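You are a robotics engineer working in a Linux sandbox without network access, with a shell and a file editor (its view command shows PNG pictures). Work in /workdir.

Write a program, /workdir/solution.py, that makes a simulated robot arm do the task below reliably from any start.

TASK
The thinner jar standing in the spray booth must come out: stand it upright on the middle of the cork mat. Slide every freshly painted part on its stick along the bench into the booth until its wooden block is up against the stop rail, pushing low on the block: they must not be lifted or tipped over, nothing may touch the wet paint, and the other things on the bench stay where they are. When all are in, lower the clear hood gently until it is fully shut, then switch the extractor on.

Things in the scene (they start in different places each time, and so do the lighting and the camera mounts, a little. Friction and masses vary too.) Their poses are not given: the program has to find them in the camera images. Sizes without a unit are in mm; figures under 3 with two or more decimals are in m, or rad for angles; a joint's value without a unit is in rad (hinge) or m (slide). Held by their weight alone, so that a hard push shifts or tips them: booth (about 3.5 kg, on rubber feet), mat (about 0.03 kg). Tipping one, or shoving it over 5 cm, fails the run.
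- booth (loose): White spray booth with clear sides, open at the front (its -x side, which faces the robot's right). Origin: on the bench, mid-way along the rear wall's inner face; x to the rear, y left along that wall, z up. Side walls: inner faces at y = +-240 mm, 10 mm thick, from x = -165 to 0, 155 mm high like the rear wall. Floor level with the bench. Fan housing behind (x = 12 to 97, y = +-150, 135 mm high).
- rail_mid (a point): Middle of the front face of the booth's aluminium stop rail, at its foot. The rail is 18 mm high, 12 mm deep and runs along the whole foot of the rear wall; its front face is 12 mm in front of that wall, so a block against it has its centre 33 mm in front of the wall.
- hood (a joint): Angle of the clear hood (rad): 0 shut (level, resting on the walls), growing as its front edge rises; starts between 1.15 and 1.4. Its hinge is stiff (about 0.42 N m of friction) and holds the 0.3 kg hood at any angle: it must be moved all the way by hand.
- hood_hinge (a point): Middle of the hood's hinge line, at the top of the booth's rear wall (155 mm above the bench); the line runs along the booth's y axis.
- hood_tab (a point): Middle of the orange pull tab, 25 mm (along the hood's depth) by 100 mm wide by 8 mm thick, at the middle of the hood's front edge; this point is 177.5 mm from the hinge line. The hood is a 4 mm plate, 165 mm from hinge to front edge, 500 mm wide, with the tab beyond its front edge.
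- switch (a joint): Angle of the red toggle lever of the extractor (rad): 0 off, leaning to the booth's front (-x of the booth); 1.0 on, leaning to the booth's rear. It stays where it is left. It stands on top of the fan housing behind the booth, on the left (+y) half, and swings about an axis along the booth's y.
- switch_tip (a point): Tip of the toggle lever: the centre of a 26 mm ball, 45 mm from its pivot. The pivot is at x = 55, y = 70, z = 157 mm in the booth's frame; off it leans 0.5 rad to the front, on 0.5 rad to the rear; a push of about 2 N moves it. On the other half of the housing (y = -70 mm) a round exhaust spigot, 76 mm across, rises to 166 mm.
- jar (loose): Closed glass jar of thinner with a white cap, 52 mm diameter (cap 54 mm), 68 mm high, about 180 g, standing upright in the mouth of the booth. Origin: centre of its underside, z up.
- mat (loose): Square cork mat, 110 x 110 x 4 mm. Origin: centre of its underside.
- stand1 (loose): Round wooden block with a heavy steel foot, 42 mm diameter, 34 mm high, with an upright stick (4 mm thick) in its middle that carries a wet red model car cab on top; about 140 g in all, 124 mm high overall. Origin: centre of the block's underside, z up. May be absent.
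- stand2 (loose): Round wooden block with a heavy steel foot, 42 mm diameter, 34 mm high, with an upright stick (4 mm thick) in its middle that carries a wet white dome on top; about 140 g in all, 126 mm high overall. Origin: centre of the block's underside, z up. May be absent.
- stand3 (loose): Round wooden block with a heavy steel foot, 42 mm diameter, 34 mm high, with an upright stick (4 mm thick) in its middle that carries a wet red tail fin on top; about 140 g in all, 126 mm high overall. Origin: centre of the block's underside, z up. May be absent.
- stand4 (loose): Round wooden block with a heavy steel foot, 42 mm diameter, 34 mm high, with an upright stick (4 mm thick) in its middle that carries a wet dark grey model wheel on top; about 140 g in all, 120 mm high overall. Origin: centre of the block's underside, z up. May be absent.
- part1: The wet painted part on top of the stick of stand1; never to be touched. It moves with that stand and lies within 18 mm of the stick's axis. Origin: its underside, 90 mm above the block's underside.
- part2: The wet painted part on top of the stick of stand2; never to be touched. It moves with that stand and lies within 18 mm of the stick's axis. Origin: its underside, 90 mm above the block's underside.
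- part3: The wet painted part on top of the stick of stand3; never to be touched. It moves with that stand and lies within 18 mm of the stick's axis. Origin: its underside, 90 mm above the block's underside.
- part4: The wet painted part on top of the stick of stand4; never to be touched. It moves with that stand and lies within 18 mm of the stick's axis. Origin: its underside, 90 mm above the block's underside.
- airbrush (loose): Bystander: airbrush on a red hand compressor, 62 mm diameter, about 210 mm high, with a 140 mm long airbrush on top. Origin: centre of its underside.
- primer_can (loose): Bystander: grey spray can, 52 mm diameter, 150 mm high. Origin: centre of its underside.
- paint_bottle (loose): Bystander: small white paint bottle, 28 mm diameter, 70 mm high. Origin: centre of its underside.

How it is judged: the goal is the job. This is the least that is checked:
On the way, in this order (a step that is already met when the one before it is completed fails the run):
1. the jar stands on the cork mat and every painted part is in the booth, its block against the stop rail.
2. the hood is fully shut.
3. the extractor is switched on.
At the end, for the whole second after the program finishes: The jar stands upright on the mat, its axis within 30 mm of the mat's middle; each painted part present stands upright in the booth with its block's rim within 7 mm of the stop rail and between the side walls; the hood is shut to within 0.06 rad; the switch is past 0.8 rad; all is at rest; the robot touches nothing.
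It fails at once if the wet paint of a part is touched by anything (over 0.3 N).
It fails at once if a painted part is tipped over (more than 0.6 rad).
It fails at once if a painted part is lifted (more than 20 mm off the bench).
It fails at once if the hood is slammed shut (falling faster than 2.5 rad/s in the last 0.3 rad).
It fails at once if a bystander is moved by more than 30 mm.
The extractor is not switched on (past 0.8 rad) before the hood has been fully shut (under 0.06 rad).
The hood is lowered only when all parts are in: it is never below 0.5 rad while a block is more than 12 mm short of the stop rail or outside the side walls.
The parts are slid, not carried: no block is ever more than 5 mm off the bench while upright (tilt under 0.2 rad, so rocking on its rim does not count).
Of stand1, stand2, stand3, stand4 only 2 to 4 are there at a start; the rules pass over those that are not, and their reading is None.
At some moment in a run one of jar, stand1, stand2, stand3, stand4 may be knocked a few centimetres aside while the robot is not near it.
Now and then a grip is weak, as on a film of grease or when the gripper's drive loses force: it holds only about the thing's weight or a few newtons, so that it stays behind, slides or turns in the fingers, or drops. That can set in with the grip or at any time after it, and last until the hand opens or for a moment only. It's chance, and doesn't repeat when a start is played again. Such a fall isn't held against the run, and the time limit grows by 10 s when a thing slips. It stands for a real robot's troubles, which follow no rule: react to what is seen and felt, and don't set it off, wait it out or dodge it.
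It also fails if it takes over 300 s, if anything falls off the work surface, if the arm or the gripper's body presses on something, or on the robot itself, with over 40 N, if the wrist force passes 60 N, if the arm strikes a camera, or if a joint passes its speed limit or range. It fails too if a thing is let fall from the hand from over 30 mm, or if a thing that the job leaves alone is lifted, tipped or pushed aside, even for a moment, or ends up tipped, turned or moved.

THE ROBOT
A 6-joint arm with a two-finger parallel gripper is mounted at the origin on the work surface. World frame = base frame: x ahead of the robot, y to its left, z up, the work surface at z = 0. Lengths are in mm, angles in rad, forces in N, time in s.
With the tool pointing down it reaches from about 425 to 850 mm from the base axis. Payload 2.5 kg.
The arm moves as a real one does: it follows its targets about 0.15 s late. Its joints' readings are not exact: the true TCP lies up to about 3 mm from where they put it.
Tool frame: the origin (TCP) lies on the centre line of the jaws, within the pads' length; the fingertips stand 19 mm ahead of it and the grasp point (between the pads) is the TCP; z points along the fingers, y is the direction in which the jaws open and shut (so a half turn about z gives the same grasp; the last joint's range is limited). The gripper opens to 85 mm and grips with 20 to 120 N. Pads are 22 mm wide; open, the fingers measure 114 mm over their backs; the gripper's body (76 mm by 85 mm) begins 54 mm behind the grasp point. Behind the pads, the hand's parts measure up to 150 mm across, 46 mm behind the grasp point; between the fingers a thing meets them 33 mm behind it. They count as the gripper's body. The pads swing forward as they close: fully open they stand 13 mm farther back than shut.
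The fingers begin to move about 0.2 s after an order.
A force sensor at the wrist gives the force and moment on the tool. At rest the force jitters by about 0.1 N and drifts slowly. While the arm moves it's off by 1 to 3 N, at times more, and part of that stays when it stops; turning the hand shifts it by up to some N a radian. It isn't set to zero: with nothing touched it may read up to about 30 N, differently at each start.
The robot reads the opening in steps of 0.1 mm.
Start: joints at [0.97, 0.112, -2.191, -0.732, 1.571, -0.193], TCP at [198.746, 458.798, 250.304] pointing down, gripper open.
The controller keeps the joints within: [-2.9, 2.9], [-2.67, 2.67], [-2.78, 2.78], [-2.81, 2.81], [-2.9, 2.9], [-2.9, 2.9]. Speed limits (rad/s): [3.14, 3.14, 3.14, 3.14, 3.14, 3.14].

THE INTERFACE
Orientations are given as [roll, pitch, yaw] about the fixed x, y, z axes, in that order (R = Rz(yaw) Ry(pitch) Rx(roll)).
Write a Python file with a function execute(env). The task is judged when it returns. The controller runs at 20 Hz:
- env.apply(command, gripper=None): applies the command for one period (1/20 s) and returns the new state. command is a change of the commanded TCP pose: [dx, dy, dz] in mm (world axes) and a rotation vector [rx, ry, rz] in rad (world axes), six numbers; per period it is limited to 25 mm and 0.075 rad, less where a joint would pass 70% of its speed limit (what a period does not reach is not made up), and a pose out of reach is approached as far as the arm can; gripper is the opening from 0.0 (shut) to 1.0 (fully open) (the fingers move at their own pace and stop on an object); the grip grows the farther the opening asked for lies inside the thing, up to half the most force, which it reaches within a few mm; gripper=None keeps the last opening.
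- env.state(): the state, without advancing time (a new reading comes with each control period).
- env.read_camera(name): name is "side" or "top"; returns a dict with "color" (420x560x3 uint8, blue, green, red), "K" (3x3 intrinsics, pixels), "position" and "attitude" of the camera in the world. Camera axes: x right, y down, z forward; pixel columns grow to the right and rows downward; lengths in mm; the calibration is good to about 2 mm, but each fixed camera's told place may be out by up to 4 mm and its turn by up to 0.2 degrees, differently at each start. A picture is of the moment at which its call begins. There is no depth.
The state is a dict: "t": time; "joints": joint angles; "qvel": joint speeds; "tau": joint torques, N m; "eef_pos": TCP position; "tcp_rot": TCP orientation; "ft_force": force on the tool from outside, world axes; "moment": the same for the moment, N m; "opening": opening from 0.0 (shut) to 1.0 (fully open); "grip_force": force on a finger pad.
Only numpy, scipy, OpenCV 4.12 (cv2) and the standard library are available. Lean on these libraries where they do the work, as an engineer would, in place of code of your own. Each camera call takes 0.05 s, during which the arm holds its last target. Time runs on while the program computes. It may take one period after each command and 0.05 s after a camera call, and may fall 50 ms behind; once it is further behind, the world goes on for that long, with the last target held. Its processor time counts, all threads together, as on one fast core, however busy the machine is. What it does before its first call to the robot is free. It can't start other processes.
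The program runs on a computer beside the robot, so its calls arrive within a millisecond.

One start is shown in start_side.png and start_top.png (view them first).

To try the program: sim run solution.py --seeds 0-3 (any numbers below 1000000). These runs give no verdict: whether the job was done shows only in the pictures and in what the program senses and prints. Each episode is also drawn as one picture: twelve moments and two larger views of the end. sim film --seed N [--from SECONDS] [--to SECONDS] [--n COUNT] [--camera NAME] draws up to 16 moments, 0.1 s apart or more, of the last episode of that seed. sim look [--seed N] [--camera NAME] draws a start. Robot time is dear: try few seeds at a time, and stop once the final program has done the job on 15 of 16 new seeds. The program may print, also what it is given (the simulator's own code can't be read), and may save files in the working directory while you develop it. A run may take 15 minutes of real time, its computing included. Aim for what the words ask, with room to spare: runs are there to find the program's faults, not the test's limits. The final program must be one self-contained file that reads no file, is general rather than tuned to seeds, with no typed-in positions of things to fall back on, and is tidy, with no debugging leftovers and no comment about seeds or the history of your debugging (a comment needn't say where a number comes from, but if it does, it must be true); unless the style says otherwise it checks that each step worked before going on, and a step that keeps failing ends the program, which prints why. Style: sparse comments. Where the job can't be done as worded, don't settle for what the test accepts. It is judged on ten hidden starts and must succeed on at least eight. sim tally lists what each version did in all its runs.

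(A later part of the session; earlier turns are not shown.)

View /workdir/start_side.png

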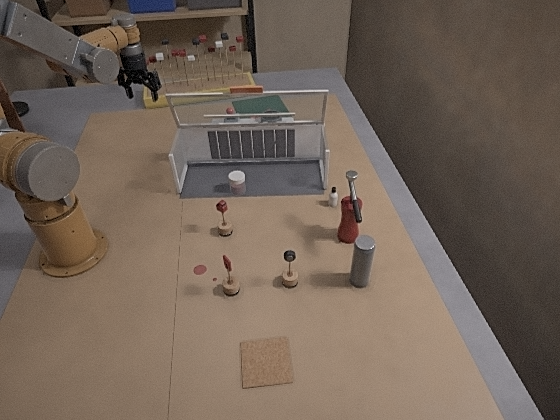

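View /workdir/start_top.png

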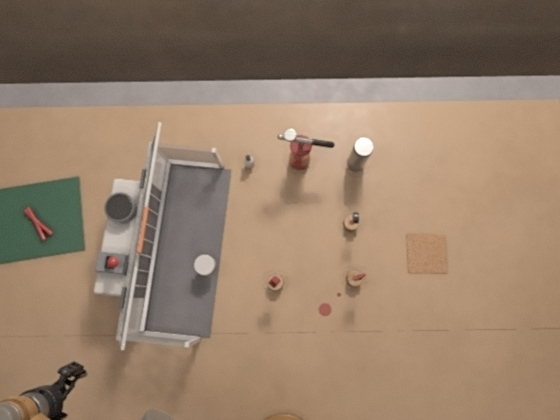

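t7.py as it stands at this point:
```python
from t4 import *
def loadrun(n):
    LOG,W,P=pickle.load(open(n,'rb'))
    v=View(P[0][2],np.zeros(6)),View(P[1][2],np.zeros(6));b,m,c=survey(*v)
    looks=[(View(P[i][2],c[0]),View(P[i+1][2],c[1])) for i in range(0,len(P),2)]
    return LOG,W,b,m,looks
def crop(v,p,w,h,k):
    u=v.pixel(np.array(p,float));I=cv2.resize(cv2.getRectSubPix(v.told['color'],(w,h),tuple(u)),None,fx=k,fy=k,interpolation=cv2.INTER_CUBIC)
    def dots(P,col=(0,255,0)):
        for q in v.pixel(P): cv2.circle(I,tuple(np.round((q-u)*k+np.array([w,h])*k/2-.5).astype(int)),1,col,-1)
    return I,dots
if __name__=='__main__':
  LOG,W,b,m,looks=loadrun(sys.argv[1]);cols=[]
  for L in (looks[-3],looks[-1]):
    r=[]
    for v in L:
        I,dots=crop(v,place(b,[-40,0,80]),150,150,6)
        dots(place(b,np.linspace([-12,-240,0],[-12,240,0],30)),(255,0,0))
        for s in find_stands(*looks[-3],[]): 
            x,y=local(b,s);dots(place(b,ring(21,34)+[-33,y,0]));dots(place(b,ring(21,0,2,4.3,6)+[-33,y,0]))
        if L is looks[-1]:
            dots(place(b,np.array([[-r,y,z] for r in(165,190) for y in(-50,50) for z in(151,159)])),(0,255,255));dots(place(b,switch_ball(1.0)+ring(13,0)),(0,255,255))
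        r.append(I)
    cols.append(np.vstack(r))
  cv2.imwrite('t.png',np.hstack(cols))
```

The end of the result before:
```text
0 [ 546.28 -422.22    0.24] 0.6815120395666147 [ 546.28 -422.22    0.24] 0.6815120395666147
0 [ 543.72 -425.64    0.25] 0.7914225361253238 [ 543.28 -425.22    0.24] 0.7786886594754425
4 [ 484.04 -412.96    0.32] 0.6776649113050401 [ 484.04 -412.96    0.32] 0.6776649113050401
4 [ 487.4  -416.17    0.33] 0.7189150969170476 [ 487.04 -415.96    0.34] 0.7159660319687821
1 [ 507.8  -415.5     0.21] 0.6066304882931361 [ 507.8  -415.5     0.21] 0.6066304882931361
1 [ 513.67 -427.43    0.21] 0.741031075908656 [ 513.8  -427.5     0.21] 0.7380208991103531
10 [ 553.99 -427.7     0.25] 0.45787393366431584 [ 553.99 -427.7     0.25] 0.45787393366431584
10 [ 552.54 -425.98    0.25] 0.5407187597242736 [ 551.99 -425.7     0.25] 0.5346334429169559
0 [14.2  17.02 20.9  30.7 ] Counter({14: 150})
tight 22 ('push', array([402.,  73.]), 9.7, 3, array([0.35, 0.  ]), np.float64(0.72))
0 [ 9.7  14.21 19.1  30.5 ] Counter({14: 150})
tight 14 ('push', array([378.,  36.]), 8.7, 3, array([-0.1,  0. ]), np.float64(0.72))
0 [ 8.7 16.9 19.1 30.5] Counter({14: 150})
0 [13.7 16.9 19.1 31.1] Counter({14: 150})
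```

```bash
cd /workdir; cat > show.sh <<'E'
sed -E "s/\('travel', array\(\[[^]]*\]\)\),? ?//g; s/np.float64//g; s/array//g" | cut -c1-330
E
sim run solution.py --seeds 2-5 | bash show.sh
```

```text
seed 2: ran (170.57 s, 4.82 s of it while the program computed)
  peaks (forces smoothed over 0.04 s; joint_speed as a share of its limit): {'wrist_N': 13.94, 'joint_speed': 0.43}
  printed:
    look 5.0 hood 1.275 jar [ 12.7 607.6] [[-540.7, -102.1], [-556.3, 70.3], [-275.7, -71.0], [-313.2, 94.8]] [('booth', 4.17), ('booth', 4.15), ('mat', 0.59), ('mat', 0.74), ('primer can', 0.65), ('airbrush', 0.74), 1.2, 1.11, 0.8, 0.77, 0.23, ('jar', 0.86), 1.2, 1.14, 0.79, 0.76, 0.22]
    weight 2.31 gap 52.3 grip 63.0
    weight 2.20 gap 52.3 grip 63.0
    set down [ 482.24164845 -432.33390133   56.43275815    0.            0.        ]
    look 28.3 hood 1.275 jar [-1.3  1.2] [[-540.5, -102.1], [-556.0, 70.7], [-275.7, -71.1], [-315.3, 95.0]] [('grasp', 43.6, ([0., 0.])), ('carry', 14, 25.6, 520), ('jar', 0.85), 1.2, 1.13, 0.8, 0.77, 0.22, 0.21]
    bench -1.9
    rail 4.4
    look 50.5 hood 1.275 jar [-1.4  1.3] [[-540.7, -102.1], [-556.3, 70.4], [-33.4, 15.7], [-315.3, 95.2]] [('push', ([601.,  52.]), 33.1, 1, ([0.22, 0.25]), (0.72)), ('jar', 0.85), 1.2, 1.14, 0.77, 0.76, 0.2]
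    bench -1.9
    rail 4.1
    look 72.0 hood 1.275 jar [-1.3  1.2] [[-540.7, -102.1], [-555.8, 71.0], [-33.3, 15.8], [-56.8, 91.2]] [('push', ([431.,  28.]), 25.3, 1, ([-0.23,  0.  ]), (0.72)), ('jar', 0.85), 1.19, 1.11, 0.75, 0.55, 0.22]
    bench -1.7
    rail -3.1
    look 88.8 hood 1.275 jar [-1.5  0.9] [[-540.4, -102.2], [-556.3, 70.3], [-33.5, 16.1], [-33.7, 102.1]] [('push', ([460., 285.]), 25.6, 1, ([0., 0.]), (0.72)), ('jar', 0.85), 1.19, 1.11, 0.76, 0.49, 0.23, 0.2]
    bench -2.0
    rail 4.3
    look 113.8 hood 1.275 jar [-1.4  0.9] [[-32.3, -134.5], [-555.9, 70.6], [-33.4, 15.9], [-33.8, 102.0]] [('push', ([ 606., -215.]), 36.0, 1, ([-0.,  0.]), (0.72)), ('jar', 0.85), 1.14, 1.12, 0.75, 0.5, 0.2]
    bench -2.0
    rail 4.3
    look 138.7 hood 1.275 jar [-1.5  1.3] [[-32.3, -134.9], [-32.2, -59.2], [-33.4, 15.8], [-33.7, 102.2]] [('push', ([ 433., -214.]), 27.3, 1, ([-0.23,  0.  ]), (0.72)), ('jar', 0.85), 1.12, 1.09, 0.77, 0.5, 0.24, 0.2]
    hood 2.8
    look 154.9 hood -0.019 jar [-1.4  1.3] [[-32.3, -134.9], [-32.2, -59.2], [-33.4, 15.8], [-33.7, 102.2]] [('jar', 0.85)]
    switch angle 0.02
    switch 1.7
    look 168.8 hood -0.017 jar [-1.3  1.2] [[-32.3, -134.9], [-32.2, -59.2], [-33.4, 15.8], [-33.7, 102.2]] [('jar', 0.86)]
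    switch angle 1.07
    Done: jar on the mat, parts at the rail, hood shut, extractor on.
    data/run_1280356.pkl []
    watch 428 min 0.77 maxdiff 0.0
seed 3: ran (132.07 s, 3.67 s of it while the program computed)
  peaks (forces smoothed over 0.04 s; joint_speed as a share of its limit): {'wrist_N': 12.63, 'joint_speed': 0.43}
  printed:
    look 5.0 hood 1.364 jar [ 75.4 575.2] [[-299.1, 110.2], [-307.2, -57.0], [-554.4, 123.8]] [('booth', 3.34), ('booth', 4.17), ('mat', 0.73), ('mat', 0.85), ('primer can', 0.66), ('airbrush', 0.75), 1.23, 1.18, 0.95, 0.22, 0.21, 0.19, ('jar', 0.78), 1.24, 1.18, 0.95, 0.21, 0.21]
    weight 2.03 gap 52.3 grip 62.9
    weight 1.75 gap 52.3 grip 62.9
    set down [ 485.74467138 -420.62020799   56.78670657    0.            0.        ]
    look 28.2 hood 1.363 jar [-2.2 -0.6] [[-299.3, 110.2], [-306.5, -57.1], [-554.4, 123.6]] [('grasp', 51.6, ([0., 0.])), ('carry', 14, 25.1, 528), ('jar', 0.85), 1.23, 1.18, 0.94, 0.22, 0.21]
    bench -1.9
    rail 7.9
    look 50.4 hood 1.364 jar [-2.2 -0.7] [[-306.4, -57.1], [-33.3, 99.1], [-554.4, 124.0]] [('push', ([441.,  26.]), 32.1, 1, ([-0.23,  0.25]), (0.72)), ('jar', 0.85), 1.18, 1.11, 0.94, 0.21, 0.21]
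    bench -1.8
    rail 8.3
    look 72.6 hood 1.363 jar [-2.2 -0.6] [[-33.5, 99.3], [-33.3, -55.4], [-554.3, 123.8]] [('push', ([609.,  22.]), 28.7, 1, ([0., 0.]), (0.72)), ('jar', 0.85), 1.12, 1.0, 0.95, 0.34, 0.23]
    bench -1.8
    rail 8.4
    look 99.3 hood 1.364 jar [-2.1 -0.6] [[-33.6, 99.1], [-33.7, -55.3], [-33.4, -129.6]] [('push', ([ 432., -229.]), 30.7, 1, ([-0.68,  0.  ]), (0.72)), ('jar', 0.85), 1.12, 1.02, 0.65, 0.35, 0.21]
    hood 2.8
    look 115.9 hood -0.018 jar [-2.1 -0.7] [[-33.6, 99.1], [-33.7, -55.3], [-33.4, -129.6]] [('jar', 0.85)]
    switch angle 0.04
    switch 5.9
    look 130.3 hood -0.017 jar [-2.1 -0.6] [[-33.6, 99.1], [-33.7, -55.3], [-33.4, -129.6]] [('jar', 0.85)]
    switch angle 1.07
    Done: jar on the mat, parts at the rail, hood shut, extractor on.
    data/run_1281688.pkl []
    watch 244 min 0.86 maxdiff 0.0
seed 4: ran (132.8 s, 3.5 s of it while the program computed)
  peaks (forces smoothed over 0.04 s; joint_speed as a share of its limit): {'wrist_N': 14.63, 'joint_speed': 0.43}
  printed:
    look 5.0 hood 1.279 jar [ 98.4 587.4] [[-287.5, -35.6], [-544.9, -52.7], [-322.0, 105.9]] [('booth', 4.07), ('booth', 4.28), ('mat', 0.72), ('mat', 0.74), ('primer can', 0.7), ('airbrush', 0.74), 1.03, 0.97, 0.68, 0.22, 0.19, ('jar', 0.71), 1.04, 0.97, 0.68, 0.23, 0.19, 0.18]
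    weight 1.70 gap 52.7 grip 41.7
    weight 1.66 gap 52.7 grip 41.7
    set down [ 486.94731984 -416.52562663   55.69831335    0.            0.        ]
    look 29.9 hood 1.279 jar [-0.3 -3.3] [[-287.6, -35.8], [-543.9, -52.6], [-321.9, 106.3]] [('grasp', 31.0, ([0., 0.])), ('carry', 14, 22.7, 640), ('jar', 0.81), 1.03, 0.97, 0.69, 0.23, 0.19, 0.18]
    bench -1.9
    rail 10.4
    look 52.3 hood 1.279 jar [-0.2 -3.2] [[-544.3, -52.7], [-32.9, 22.8], [-322.9, 106.1]] [('push', ([584.,  47.]), 34.8, 1, ([0.23, 0.25]), (0.72)), ('jar', 0.81), 0.98, 0.94, 0.69, 0.23, 0.19]
    bench -2.0
    rail 9.7
    look 74.5 hood 1.279 jar [-0.3 -3.2] [[-543.7, -52.7], [-32.5, 22.9], [-33.7, 96.3]] [('push', ([439.,  25.]), 26.2, 1, ([-0.,  0.]), (0.72)), ('jar', 0.81), 0.98, 0.93, 0.57, 0.23, 0.19, 0.19]
    bench -2.0
    rail 9.9
    look 100.1 hood 1.279 jar [-0.3 -3.2] [[-32.2, -53.2], [-32.5, 22.8], [-33.5, 96.3]] [('push', ([ 575., -210.]), 34.0, 1, ([0., 0.]), (0.72)), ('jar', 0.81), 1.0, 0.93, 0.58, 0.23, 0.19]
    hood 2.9
    look 116.4 hood 0.019 jar [-0.1 -3.1] [[-32.2, -53.2], [-32.5, 22.8], [-33.5, 96.3]] [('jar', 0.82)]
    switch angle 0.07
    switch None
    look 131.1 hood 0.019 jar [-0.2 -3.1] [[-32.2, -53.2], [-32.5, 22.8], [-33.5, 96.3]] [('jar', 0.82)]
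    switch angle 1.08
    Done: jar on the mat, parts at the rail, hood shut, extractor on.
    data/run_1281544.pkl []
    watch 232 min 0.85 maxdiff 0.0
seed 5: ran (74.83 s, 4.67 s of it while the program computed)
  peaks (forces smoothed over 0.04 s; joint_speed as a share of its limit): {'wrist_N': 9.95, 'joint_speed': 0.43}
  printed:
    look 5.0 hood 1.231 jar [111.4 616.3] [[-329.9, 127.1], [-552.4, -28.4], [-564.5, 122.7], [-324.3, -47.3]] [('booth', 3.67), ('booth', 3.99), ('mat', 0.52), ('mat', 0.8), ('primer can', 0.61), ('airbrush', 0.72), 1.04, 0.98, 0.71, 0.69, 0.22, 0.21, ('jar', 0.85), 1.04, 0.97, 0.71, 0.69, 0.23, 0.22]
    weight 0.75 gap 53.1 grip 18.7
    set down None
    19 s, moving the jar: the jar has slipped in the fingers
    look 23.8 hood 1.231 jar [111.  613.4] [[-330.0, 127.2], [-551.8, -28.3], [-564.3, 122.7], [-325.0, -47.2]] [('grasp', 46.9, ([0., 0.])), ('carry', 14, 18.3, 496), ('jar', 0.84), 1.03, 0.99, 0.71, 0.69, 0.22, 0.21]
    weight 2.51 gap 52.3 grip 63.0
    weight 2.38 gap 52.3 grip 63.0
    set down [ 475.14103588 -440.51170909   56.08794226    0.            0.        ]
    look 46.1 hood 1.231 jar [-1.8 -0.3] [[-330.1, 127.0], [-551.8, -28.6], [-324.5, -47.5], [-564.3, 122.8]] [('grasp', 49.7, ([0., 0.])), ('carry', 14, 18.2, 496), ('jar', 0.85), 1.04, 0.99, 0.74, 0.72, 0.22, 0.22]
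    bench -1.7
    rail 8.4
    look 69.8 hood 1.231 jar [-1.8 -0.2] [[-330.3, 126.9], [-551.8, -28.2], [-564.3, 122.9]] [('push', ([605.,  23.]), 28.3, 1, ([-0.45,  0.25]), (0.72)), ('jar', 0.85), 1.04, 0.98, 0.71, 0.4, 0.23, 0.21]
    70 s, looking: a stand is not in sight
    look 69.8 hood 1.231 jar [-1.6 -0.3] [[-330.0, 127.2], [-551.9, -28.3], [-564.3, 122.8]] [('jar', 0.85), 1.04, 1.01, 0.71, 0.4, 0.22, 0.21]
    70 s, looking: a stand is not in sight
    look 69.8 hood 1.231 jar [-1.5 -0.2] [[-330.0, 127.0], [-551.4, -28.4], [-564.3, 122.8]] [('jar', 0.85), 1.04, 0.99, 0.72, 0.4, 0.22, 0.21]
    70 s, looking: a stand is not in sight
    look 69.8 hood 1.231 jar [-1.8 -0.4] [[-330.0, 126.9], [-551.4, -27.7], [-564.3, 122.8]] [('jar', 0.85), 1.03, 0.99, 0.71, 0.4, 0.23, 0.21]
    70 s, looking: a stand is not in sight
    look 69.8 hood 1.231 jar [-1.7 -0.3] [[-330.0, 127.2], [-551.9, -28.3], [-564.4, 122.8]] [('jar', 0.85), 1.04, 0.98, 0.71, 0.39, 0.22]
    70 s, looking: a stand is not in sight
    Stopped: a stand is not in sight
    data/run_1268629.pkl []
    watch 144 min 0.78 maxdiff 0.0
seed 2 drawn, picture: /workdir/pics/film_32_2.png
seed 3 drawn, picture: /workdir/pics/film_32_3.png
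seed 4 drawn, picture: /workdir/pics/film_32_4.png
seed 5 drawn, picture: /workdir/pics/film_32_5.png
4 run
```

```bash
cd /workdir; mv data/run_1280356.pkl data/r2.pkl; mv data/run_1281688.pkl data/r3.pkl; mv data/run_1281544.pkl data/r4.pkl; mv data/run_1268629.pkl data/r5.pkl
cat > t11.py <<'E'
from t7 import *
cols=[]
for n,i,y in((2,3,95),(2,4,95),(5,4,-55),(4,5,60)):
    LOG,W,b,m,looks=loadrun(f'data/r{n}.pkl');r=[]
    for v in looks[i+1 if n==2 else i]:
        I,dots=crop(v,place(b,[-40,y,50]),60,60,8);dots(place(b,ring(21,34)+[-33,y,0]));r.append(I)
    cols.append(np.vstack(r))
cv2.imwrite('t.png',np.hstack(cols))
E
python3 t11.py; sim film --seed 2 --from 64 --to 86 --n 16 --camera top
```

View /workdir/t.png

```text
picture: /workdir/pics/part_1_2.png
```

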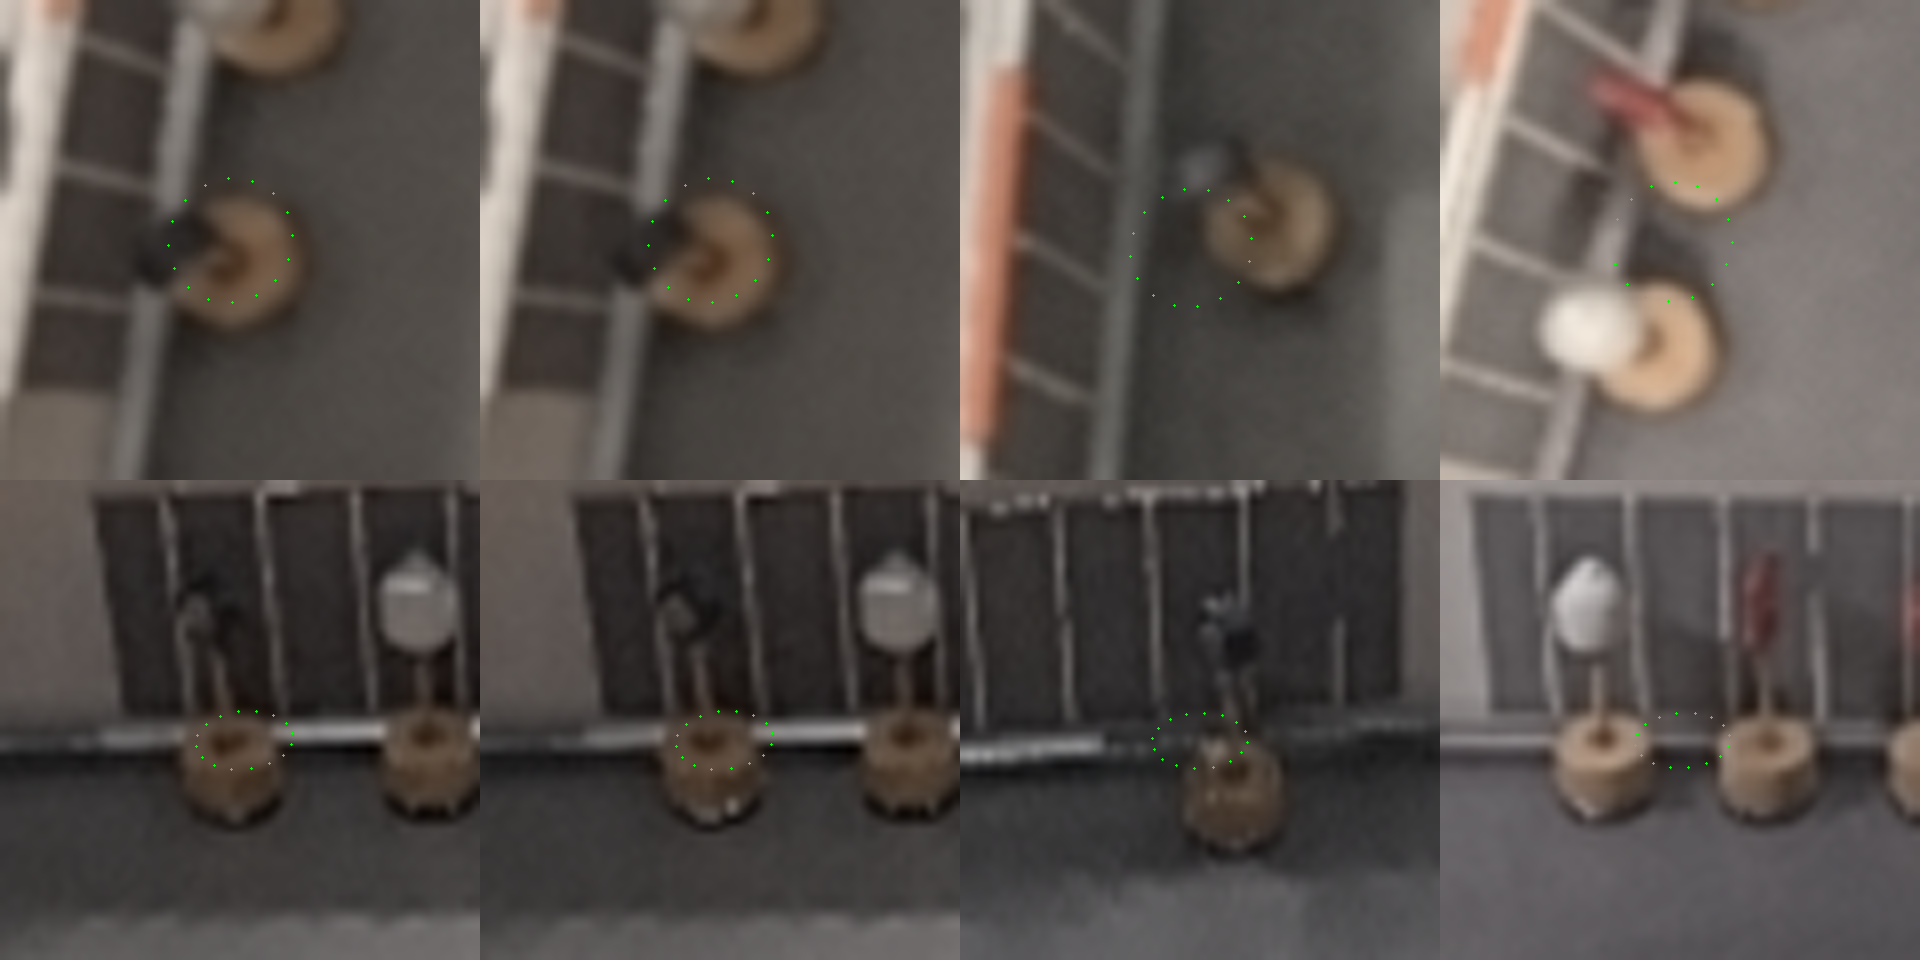

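```bash
cd /workdir; cat > t12.py <<'E'
from t7 import *
for n in (2,5):
  LOG,W,b,m,looks=loadrun(f'data/r{n}.pkl');print(len(looks))
  for i,L in enumerate(looks):
    G=place(b,grid(np.arange(-120,-20,3.),np.arange(-200,200,3.),[0]).reshape(-1,3))[:,:2]
    sc=block_on_floor_score(*L,G);k=np.argsort(-sc);out=[]
    for j in k[:400]:
        if all(np.linalg.norm(G[j]-G[o])>35 for o in out):out.append(j)
    print(n,i,[(np.round(local(b,G[j])).tolist(),round(float(sc[j]),2)) for j in out[:5]])
E
python3 t12.py; sim film --seed 5 --from 62 --to 70 --n 12 --camera top
```

View /workdir/pics/part_1_2.png

```text
10
2 0 [([-120.0, 43.0], 1.14), ([-33.0, -65.0], 0.55), ([-21.0, -113.0], 0.55), ([-33.0, 76.0], 0.52), ([-33.0, -11.0], 0.47)]
2 1 [([-120.0, 43.0], 1.13), ([-33.0, -62.0], 0.56), ([-33.0, 73.0], 0.54), ([-21.0, -113.0], 0.47), ([-33.0, -11.0], 0.45)]
2 2 [([-33.0, -62.0], 0.5), ([-36.0, 97.0], 0.48), ([-33.0, -26.0], 0.45), ([-33.0, 136.0], 0.45), ([-21.0, -113.0], 0.44)]
2 3 [([-33.0, 16.0], 2.67), ([-36.0, 76.0], 0.62), ([-33.0, -62.0], 0.53), ([-33.0, 112.0], 0.48), ([-21.0, -113.0], 0.39)]
2 4 [([-33.0, 103.0], 2.72), ([-33.0, 16.0], 2.6), ([-33.0, -59.0], 0.56), ([-21.0, -113.0], 0.48), ([-21.0, -149.0], 0.42)]
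2 5 [([-33.0, 103.0], 2.84), ([-33.0, 16.0], 2.58), ([-33.0, -68.0], 0.52), ([-75.0, 55.0], 0.46), ([-21.0, -146.0], 0.45)]
2 6 [([-33.0, 103.0], 2.88), ([-33.0, -134.0], 2.67), ([-33.0, 16.0], 2.51), ([-33.0, -65.0], 0.56), ([-75.0, 55.0], 0.47)]
2 7 [([-33.0, -59.0], 3.13), ([-33.0, 103.0], 2.84), ([-33.0, -134.0], 2.6), ([-33.0, 16.0], 2.56), ([-72.0, 55.0], 0.45)]
2 8 [([-33.0, -59.0], 1.51), ([-33.0, 103.0], 1.5), ([-30.0, -134.0], 1.25), ([-33.0, 16.0], 1.2), ([-21.0, 52.0], 0.59)]
2 9 [([-33.0, -59.0], 1.55), ([-33.0, 103.0], 1.48), ([-30.0, -134.0], 1.26), ([-33.0, 16.0], 1.18), ([-21.0, -23.0], 0.6)]
9
5 0 [([-105.0, -29.0], 0.82), ([-33.0, 25.0], 0.5), ([-36.0, 61.0], 0.43), ([-21.0, 175.0], 0.35), ([-48.0, -62.0], 0.34)]
5 1 [([-102.0, -20.0], 0.79), ([-36.0, 61.0], 0.47), ([-21.0, -38.0], 0.38), ([-21.0, 175.0], 0.37), ([-21.0, 13.0], 0.36)]
5 2 [([-111.0, -20.0], 0.81), ([-36.0, 61.0], 0.44), ([-39.0, 1.0], 0.43), ([-21.0, 175.0], 0.35), ([-51.0, -62.0], 0.33)]
5 3 [([-36.0, 61.0], 0.45), ([-21.0, 175.0], 0.39), ([-33.0, 25.0], 0.34), ([-21.0, -11.0], 0.28), ([-21.0, -47.0], 0.28)]
5 4 [([-57.0, -65.0], 2.34), ([-96.0, -53.0], 0.5), ([-24.0, -92.0], 0.48), ([-36.0, 61.0], 0.43), ([-21.0, 175.0], 0.42)]
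5 5 [([-57.0, -65.0], 2.29), ([-93.0, -59.0], 0.48), ([-36.0, 61.0], 0.47), ([-24.0, -92.0], 0.44), ([-21.0, 10.0], 0.39)]
5 6 [([-57.0, -65.0], 2.31), ([-36.0, 58.0], 0.53), ([-24.0, -92.0], 0.48), ([-96.0, -50.0], 0.47), ([-21.0, 175.0], 0.39)]
5 7 [([-57.0, -65.0], 2.3), ([-36.0, 58.0], 0.53), ([-96.0, -50.0], 0.48), ([-24.0, -92.0], 0.46), ([-42.0, 1.0], 0.37)]
5 8 [([-57.0, -65.0], 2.34), ([-93.0, -59.0], 0.5), ([-36.0, 61.0], 0.49), ([-24.0, -92.0], 0.48), ([-36.0, 1.0], 0.37)]
picture: /workdir/pics/part_2_5.png
```

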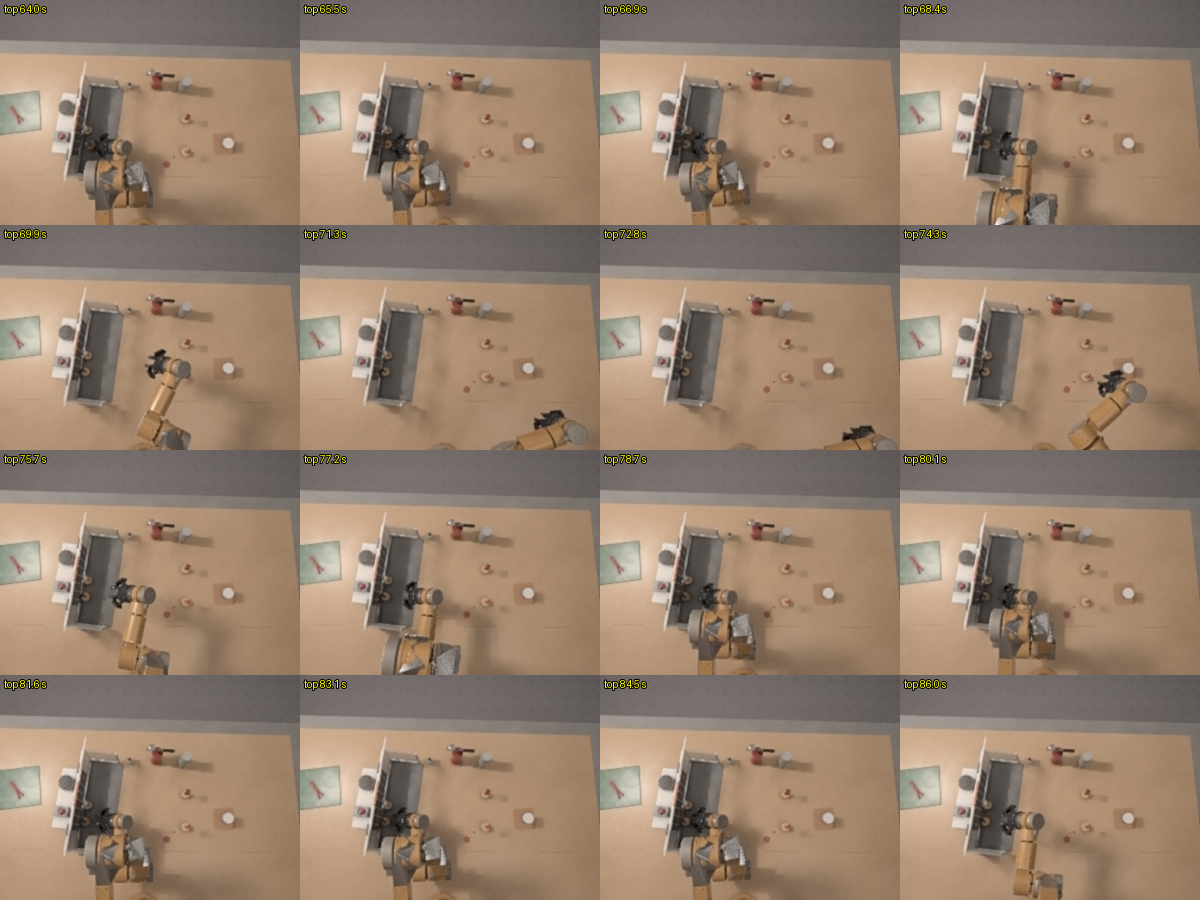

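```bash
cd /workdir; cat > t13.py <<'E'
from t7 import *
for n,t0,t1 in((5,63.3,66.5),(2,65.5,68.0)):
  LOG,W,b,m,looks=loadrun(f'data/r{n}.pkl');print('run',n)
  for s,p in LOG[::2]:
    if t0<s['t']<t1:
        blk=s['eef_pos']+(FORK_DEPTH+TIP*np.sin(p[4])+PAD*np.cos(p[4]))*unit(p[3])
        print('%.2f'%s['t'],np.array(local(b,blk)),'z %.1f'%s['eef_pos'][2],'open %.1f grip %.1f'%(s['opening']*85,s['grip_force']),s['ft_force'])
for n in (1,2,3,4,5):
  LOG,W,b,m,looks=loadrun(f'data/r{n}.pkl')
  print(n,[(round(s['t']),round(s['opening']*85,1),round(s['grip_force'],1)) for s,p in LOG[::20] if p[4]>.5 and p[2]<30])
E
python3 t13.py
```

```text
run 5
63.32 [-32.18 -54.55] z 22.5 open 30.0 grip 0.4 [  1.08 -10.66  -1.66]
63.42 [-31.5  -54.39] z 22.5 open 30.0 grip 0.4 [  0.97 -10.79  -1.38]
63.52 [-30.82 -54.22] z 22.5 open 30.0 grip 0.4 [  1.3 -10.4  -1.5]
63.62 [-30.14 -54.03] z 22.5 open 30.0 grip 0.4 [  1.24 -10.71  -1.67]
63.72 [-29.48 -53.86] z 22.5 open 30.0 grip 0.4 [  1.09 -10.69  -1.7 ]
63.82 [-28.78 -53.69] z 22.5 open 30.0 grip 0.4 [  0.92 -10.41  -1.54]
63.92 [-28.11 -53.52] z 22.5 open 30.0 grip 0.4 [  1.05 -10.37  -1.79]
64.02 [-27.43 -53.35] z 22.5 open 30.0 grip 0.4 [  1.1  -10.47  -1.79]
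64.12 [-26.74 -53.17] z 22.5 open 30.0 grip 0.4 [  0.99 -10.59  -1.76]
64.22 [-26.08 -53.  ] z 22.5 open 30.0 grip 0.4 [  0.96 -10.67  -1.77]
64.32 [-25.39 -52.83] z 22.5 open 30.0 grip 0.4 [  1.12 -10.3   -1.69]
64.42 [-24.99 -52.76] z 22.5 open 30.0 grip 0.9 [  1.27 -11.77  -1.46]
64.52 [-24.75 -52.78] z 22.4 open 30.0 grip 1.5 [  1.16 -13.56  -1.02]
64.62 [-24.48 -52.79] z 22.3 open 30.0 grip 2.5 [  0.73 -15.62  -0.22]
64.72 [-24.29 -52.78] z 22.2 open 30.0 grip 3.1 [  0.48 -16.78   0.32]
64.82 [-24.45 -52.85] z 22.2 open 30.0 grip 2.6 [  0.13 -15.25   0.72]
64.92 [-24.49 -52.88] z 22.2 open 30.0 grip 2.4 [  0.18 -14.7    0.66]
65.02 [-24.75 -52.89] z 22.1 open 30.0 grip 1.3 [  0.   -11.8    0.42]
65.12 [-29.23 -52.96] z 20.5 open 30.0 grip 0.0 [ 0.49 -8.71 -1.69]
65.22 [-41.8  -55.67] z 22.0 open 30.0 grip 0.0 [  1.47 -10.82  -3.34]
65.32 [-50.38 -58.37] z 35.6 open 30.0 grip 0.0 [  0.58 -12.02  -2.97]
65.42 [-55.95 -61.1 ] z 55.3 open 30.0 grip 0.0 [ 2.22 -9.85  0.2 ]
65.52 [-61.4  -62.56] z 74.5 open 30.0 grip 0.0 [  1.48 -10.18  -0.84]
65.62 [-66.85 -63.91] z 93.7 open 30.0 grip 0.0 [ 0.25 -9.76 -0.7 ]
65.72 [-72.29 -65.18] z 112.8 open 30.0 grip 0.0 [  0.21 -11.37  -1.3 ]
65.82 [-77.8  -65.56] z 130.9 open 30.0 grip 0.0 [ 1.36 -9.53 -1.37]
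65.92 [-83.22 -66.91] z 150.0 open 30.0 grip 0.0 [ 1.7  -9.59 -1.09]
66.02 [-88.37 -68.55] z 168.7 open 30.0 grip 0.0 [  0.82 -10.85  -1.54]
66.12 [-92.3  -70.03] z 183.3 open 30.0 grip 0.0 [ 1.12 -9.56 -0.63]
66.22 [-94.27 -70.45] z 190.1 open 30.0 grip 0.0 [  0.8  -10.26  -0.82]
66.32 [-94.74 -69.78] z 190.3 open 30.0 grip 0.0 [  1.53 -10.02  -1.62]
66.42 [-94.81 -69.33] z 190.1 open 30.0 grip 0.0 [ 1.17 -9.75 -1.49]
run 2
65.53 [-39.7   94.69] z 22.6 open 30.0 grip 0.5 [-0.48 -2.82 -8.64]
65.63 [-39.01  94.68] z 22.6 open 30.0 grip 0.5 [-0.33 -2.88 -8.6 ]
65.73 [-38.3   94.69] z 22.6 open 30.0 grip 0.5 [-0.04 -2.88 -8.38]
65.83 [-37.6  94.7] z 22.6 open 30.0 grip 0.5 [-0.32 -2.89 -8.53]
65.93 [-36.9  94.7] z 22.6 open 30.0 grip 0.5 [-0.15 -2.94 -8.71]
66.03 [-36.21  94.69] z 22.6 open 30.0 grip 0.5 [-0.21 -2.93 -8.85]
66.13 [-35.49  94.7 ] z 22.6 open 30.0 grip 0.5 [-0.28 -2.67 -8.49]
66.23 [-34.81  94.7 ] z 22.6 open 30.0 grip 0.5 [-0.24 -2.9  -8.56]
66.33 [-34.1   94.69] z 22.6 open 30.0 grip 0.5 [-0.26 -2.81 -8.51]
66.43 [-33.4  94.7] z 22.6 open 30.0 grip 0.5 [-0.21 -3.34 -8.64]
66.53 [-32.7  94.7] z 22.6 open 30.0 grip 0.5 [-0.09 -2.77 -8.66]
66.63 [-32.01  94.71] z 22.6 open 30.0 grip 0.5 [-0.18 -2.71 -8.46]
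66.73 [-31.3  94.7] z 22.6 open 30.0 grip 0.5 [-0.23 -2.93 -8.42]
66.83 [-30.61  94.69] z 22.6 open 30.0 grip 0.5 [-0.37 -2.63 -8.32]
66.93 [-29.91  94.7 ] z 22.6 open 30.0 grip 0.5 [-0.45 -2.94 -8.44]
67.03 [-29.2  94.7] z 22.6 open 30.0 grip 0.5 [-0.19 -2.82 -8.36]
67.13 [-28.74  94.62] z 22.5 open 30.0 grip 1.3 [-0.84 -4.84 -7.77]
67.23 [-28.38  94.48] z 22.5 open 30.0 grip 2.7 [-1.96 -7.61 -6.63]
67.33 [-28.19  94.38] z 22.4 open 30.0 grip 3.4 [-2.34 -9.33 -5.7 ]
67.43 [-28.44  94.45] z 22.3 open 30.0 grip 2.2 [-1.63 -5.6  -6.59]
67.53 [-28.58  94.57] z 22.3 open 30.0 grip 1.7 [-0.37 -4.51 -6.92]
67.63 [-29.58  95.09] z 22.0 open 30.0 grip 0.1 [ 0.09 -2.   -8.4 ]
67.73 [-35.53  95.87] z 21.2 open 30.0 grip 0.0 [-0.22 -1.56 -9.35]
67.83 [-47.46  95.96] z 22.8 open 30.0 grip 0.0 [  0.43  -2.74 -10.85]
67.93 [-55.53  95.54] z 36.2 open 30.0 grip 0.0 [ 1.62 -1.23 -9.56]
1 [(34, 30.0, 0.0), (35, 30.0, 0.0), (36, 30.0, 0.0), (37, 30.0, 0.5), (38, 30.0, 0.5), (39, 30.0, 0.6), (40, 30.0, 1.0), (41, 30.0, 0.7), (42, 30.0, 0.7), (44, 30.0, 0.7), (45, 30.0, 0.7), (55, 30.0, 0.0), (56, 30.0, 0.0), (57, 30.0, 0.0), (58, 30.0, 0.0), (59, 30.0, 0.6), (60, 30.0, 0.7), (61, 30.0, 0.8), (62, 30.0, 0.8), (63, 30.0, 1.1), (64, 30.0, 1.3), (65, 30.0, 1.3), (66, 30.0, 0.9), (68, 30.0, 1.0), (69, 30.0, 0.8), (70, 30.0, 0.6), (71, 30.0, 2.2), (82, 30.0, 0.0), (83, 30.0, 2.1), (84, 30.0, 0.0), (85, 30.0, 0.6), (86, 30.0, 0.8), (87, 30.0, 0.8), (88, 30.0, 0.7), (89, 30.0, 1.0), (90, 30.0, 1.4), (91, 30.0, 1.2), (93, 30.0, 1.1), (94, 30.0, 1.2), (95, 30.0, 2.9)]
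2 [(34, 30.0, 0.0), (35, 30.0, 0.0), (36, 30.0, 2.1), (37, 30.0, 0.0), (38, 30.0, 0.4), (39, 30.0, 0.4), (40, 30.0, 0.6), (42, 30.0, 0.9), (43, 30.0, 0.9), (44, 30.0, 0.8), (45, 30.0, 0.8), (46, 30.0, 3.1), (56, 30.0, 0.0), (57, 30.0, 0.0), (58, 30.0, 0.0), (59, 30.0, 0.0), (60, 30.0, 0.3), (61, 30.0, 0.3), (62, 30.0, 0.5), (63, 30.0, 0.5), (64, 30.0, 0.5), (65, 30.0, 0.5), (66, 30.0, 0.5), (67, 30.0, 2.7), (79, 30.0, 0.0), (80, 30.0, 0.0), (81, 30.0, 0.0), (82, 30.0, 0.0), (83, 30.0, 0.0), (84, 30.0, 0.0), (94, 30.0, 0.0), (95, 30.0, 0.0), (96, 30.0, 3.2), (97, 30.0, 0.0), (98, 30.0, 0.4), (99, 30.0, 0.5), (100, 30.0, 0.3), (101, 30.0, 0.8), (102, 30.0, 0.8), (103, 30.0, 0.4), (105, 30.0, 0.4), (106, 30.0, 0.7), (107, 30.0, 0.6), (108, 30.0, 0.6), (109, 30.0, 1.9), (119, 30.0, 0.0), (120, 30.0, 0.0), (121, 30.0, 0.0), (122, 30.0, 0.0), (123, 30.0, 0.7), (124, 30.0, 0.5), (125, 30.0, 0.7), (126, 30.0, 0.6), (127, 30.0, 0.6), (128, 30.0, 0.3), (129, 30.0, 0.7), (131, 30.0, 0.3), (132, 30.0, 0.8), (133, 30.0, 0.8), (134, 30.0, 0.8)]
3 [(34, 30.0, 0.0), (35, 30.0, 5.4), (36, 30.0, 0.0), (37, 30.0, 0.4), (38, 30.0, 0.5), (39, 30.0, 0.5), (40, 30.0, 0.5), (42, 30.0, 0.5), (43, 30.0, 0.3), (44, 30.0, 0.3), (45, 30.0, 0.3), (46, 30.0, 2.8), (56, 30.0, 0.0), (57, 30.0, 0.0), (58, 30.0, 3.3), (59, 30.0, 0.0), (60, 30.0, 0.8), (61, 30.0, 0.9), (62, 30.0, 0.9), (63, 30.0, 1.1), (64, 30.0, 1.0), (65, 30.0, 0.9), (66, 30.0, 0.9), (67, 30.0, 0.8), (77, 30.0, 0.0), (78, 30.0, 0.0), (79, 30.0, 0.0), (80, 30.0, 0.0), (82, 30.0, 0.7), (83, 30.0, 0.9), (84, 30.0, 1.0), (85, 30.0, 1.0), (86, 30.0, 0.7), (87, 30.0, 1.0), (88, 30.0, 1.2), (89, 30.0, 1.5), (90, 30.0, 0.9), (91, 30.0, 0.5), (92, 30.0, 0.5), (93, 30.0, 0.6), (94, 30.0, 3.1)]
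4 [(36, 30.0, 0.0), (37, 30.0, 4.7), (38, 30.0, 0.0), (39, 30.0, 0.5), (40, 30.0, 1.0), (42, 30.0, 1.1), (43, 30.0, 1.3), (44, 30.0, 1.1), (45, 30.0, 1.0), (46, 30.0, 1.0), (47, 30.0, 1.0), (48, 30.0, 2.6), (58, 30.0, 0.0), (59, 30.0, 0.0), (60, 30.0, 0.0), (61, 30.0, 0.0), (62, 30.0, 0.4), (63, 30.0, 0.5), (64, 30.0, 0.6), (65, 30.0, 0.4), (66, 30.0, 0.6), (67, 30.0, 0.5), (68, 30.0, 0.5), (69, 30.0, 0.5), (79, 30.0, 0.0), (80, 30.0, 0.0), (81, 30.0, 4.1), (83, 30.0, 0.0), (84, 30.0, 0.4), (85, 30.0, 0.5), (86, 30.0, 0.5), (87, 30.0, 0.6), (88, 30.0, 0.7), (89, 30.0, 0.7), (90, 30.0, 0.5), (91, 30.0, 0.5), (92, 30.0, 0.5), (93, 30.0, 0.5), (94, 30.0, 0.5), (95, 30.0, 2.5)]
5 [(51, 30.0, 0.0), (52, 30.0, 0.0), (53, 30.0, 3.2), (54, 30.0, 0.0), (55, 30.0, 0.4), (56, 30.0, 0.4), (58, 30.0, 0.2), (59, 30.0, 0.4), (60, 30.0, 0.4), (61, 30.0, 0.3), (62, 30.0, 0.4), (63, 30.0, 0.4), (64, 30.0, 0.4), (65, 30.0, 2.6)]
```

```bash
cd /workdir; a=$(sim film --seed 5 --from 66.2 --to 69.5 --n 12 --camera top | awk '{print $2}'); b=$(sim film --seed 2 --from 68.4 --to 71.7 --n 12 --camera top| awk '{print $2}'); python3 - $a $b <<'E'
import cv2,sys,numpy as np
rows=[]
for f in sys.argv[1:]:
    I=cv2.imread(f);print(I.shape);h,w=225,300
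    t=[cv2.resize(I[r*h+80:r*h+165,c*w+65:c*w+125],None,fx=5,fy=5,interpolation=cv2.INTER_CUBIC) for r in range(3) for c in range(4)]
    rows+=[np.hstack(t[:6]),np.hstack(t[6:])]
cv2.imwrite('t.png',np.vstack(rows))
E
```

View /workdir/t.png

```text
(675, 1200, 3)
(675, 1200, 3)
```

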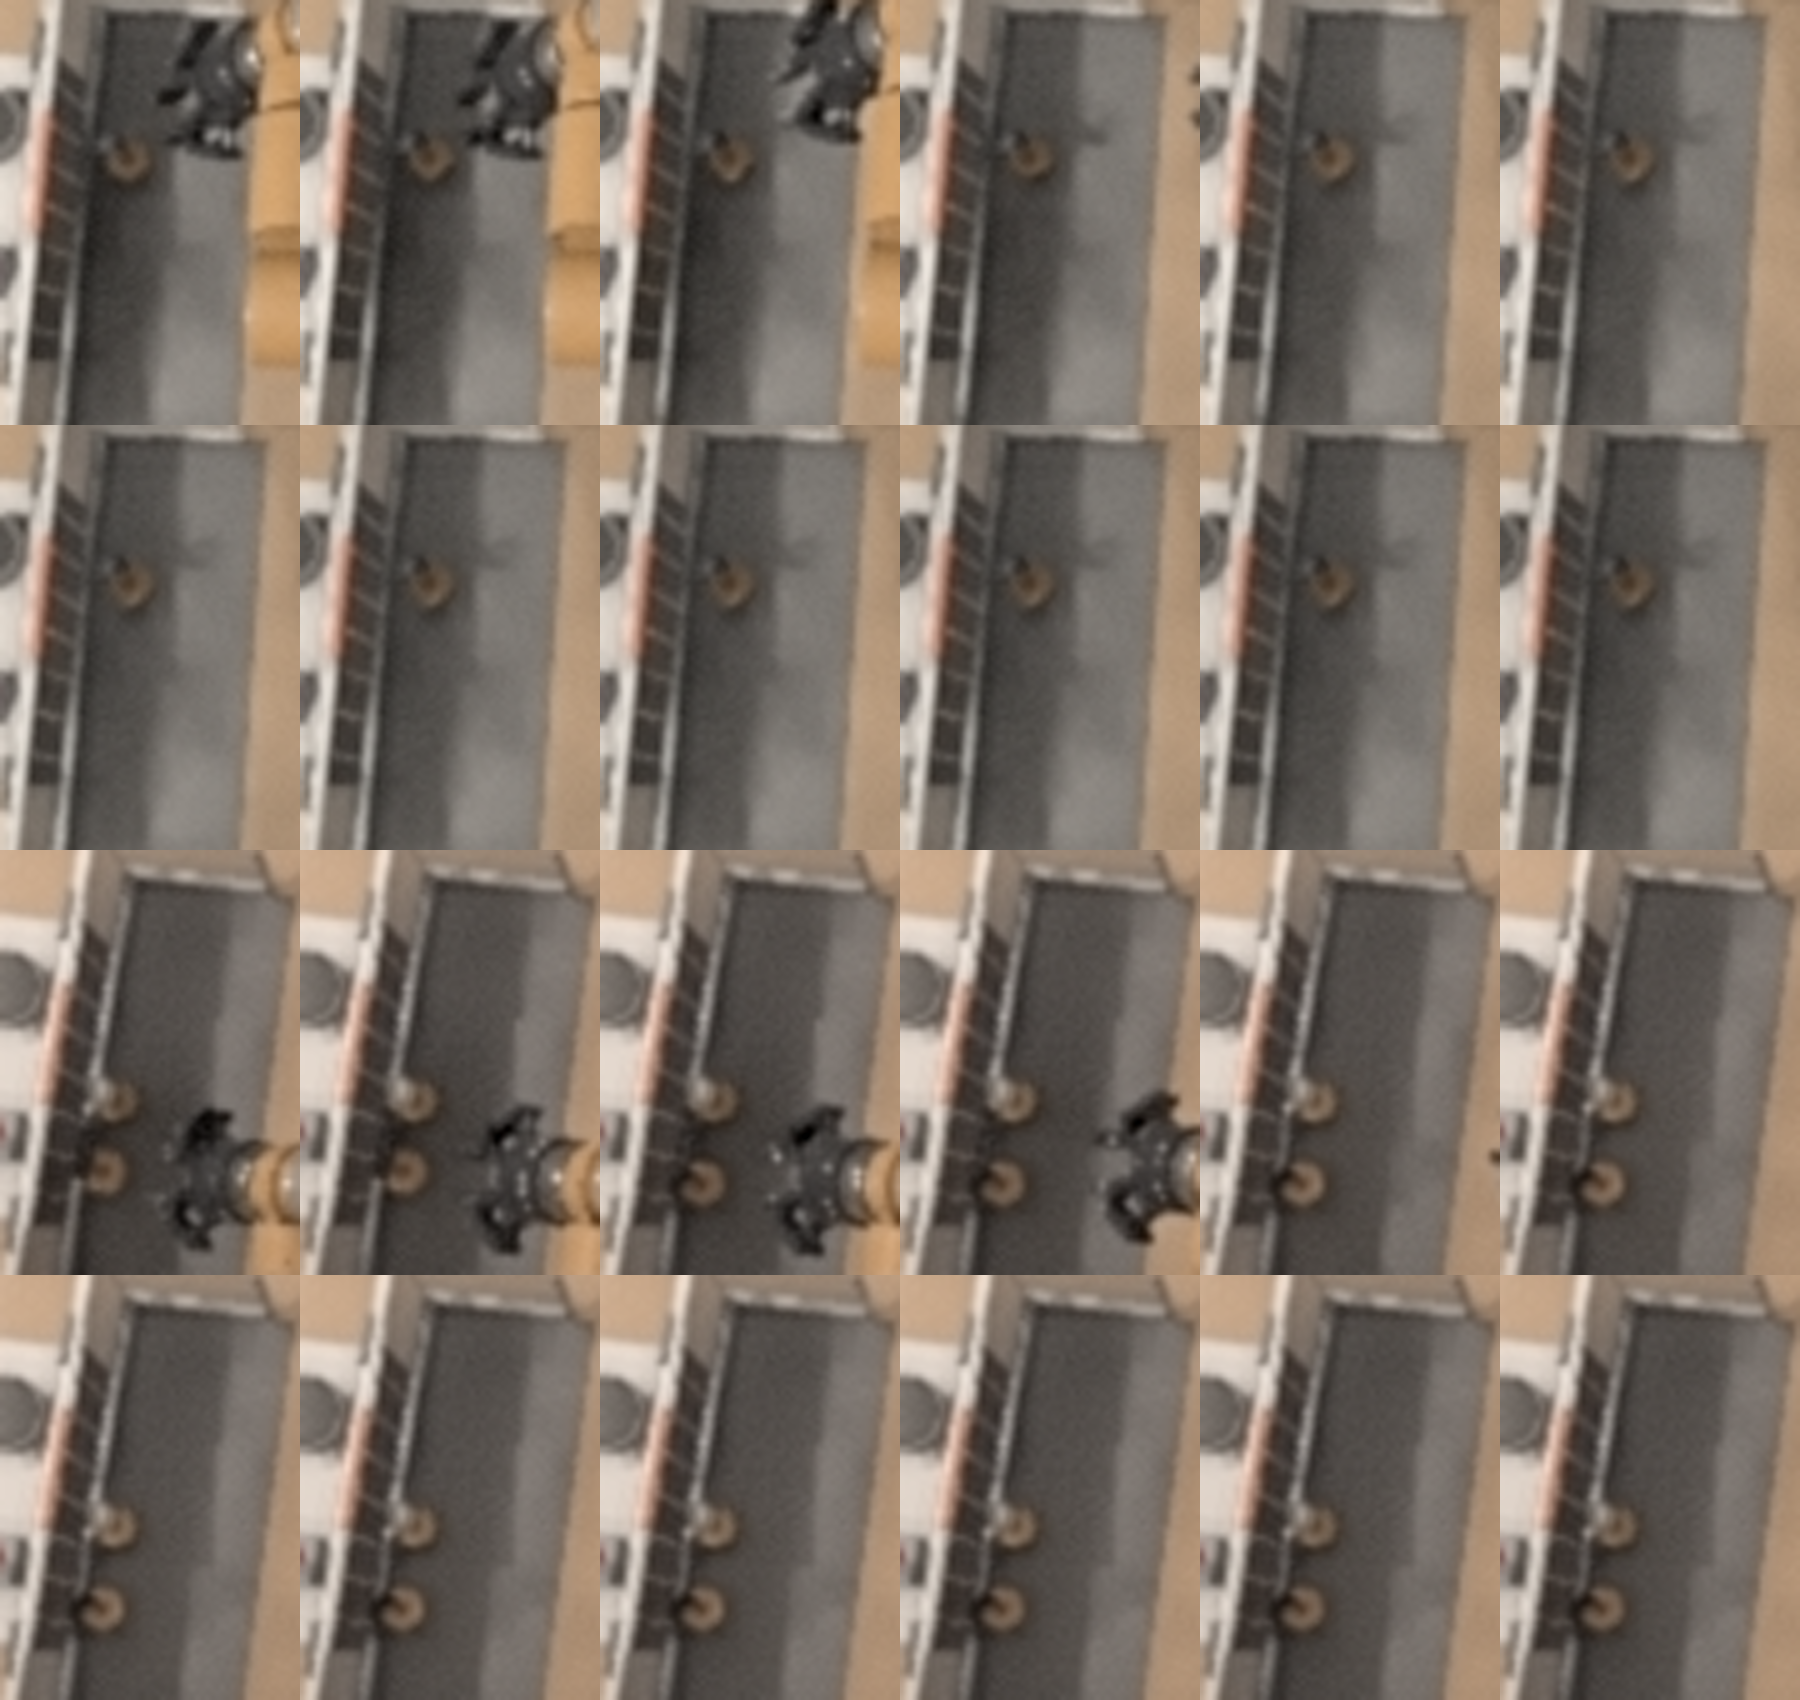

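```bash
cd /workdir; a=$(sim film --seed 5 --from 65.1 --to 66.2 --n 12 --camera top | awk '{print $2}'); python3 - $a <<'E'
import cv2,sys,numpy as np
I=cv2.imread(sys.argv[1]);h,w=225,300
t=[cv2.resize(I[r*h+80:r*h+145,c*w+65:c*w+125],None,fx=5,fy=5,interpolation=cv2.INTER_CUBIC) for r in range(3) for c in range(4)]
cv2.imwrite('t.png',np.vstack([np.hstack(t[:6]),np.hstack(t[6:])]))
E
```

View /workdir/t.png

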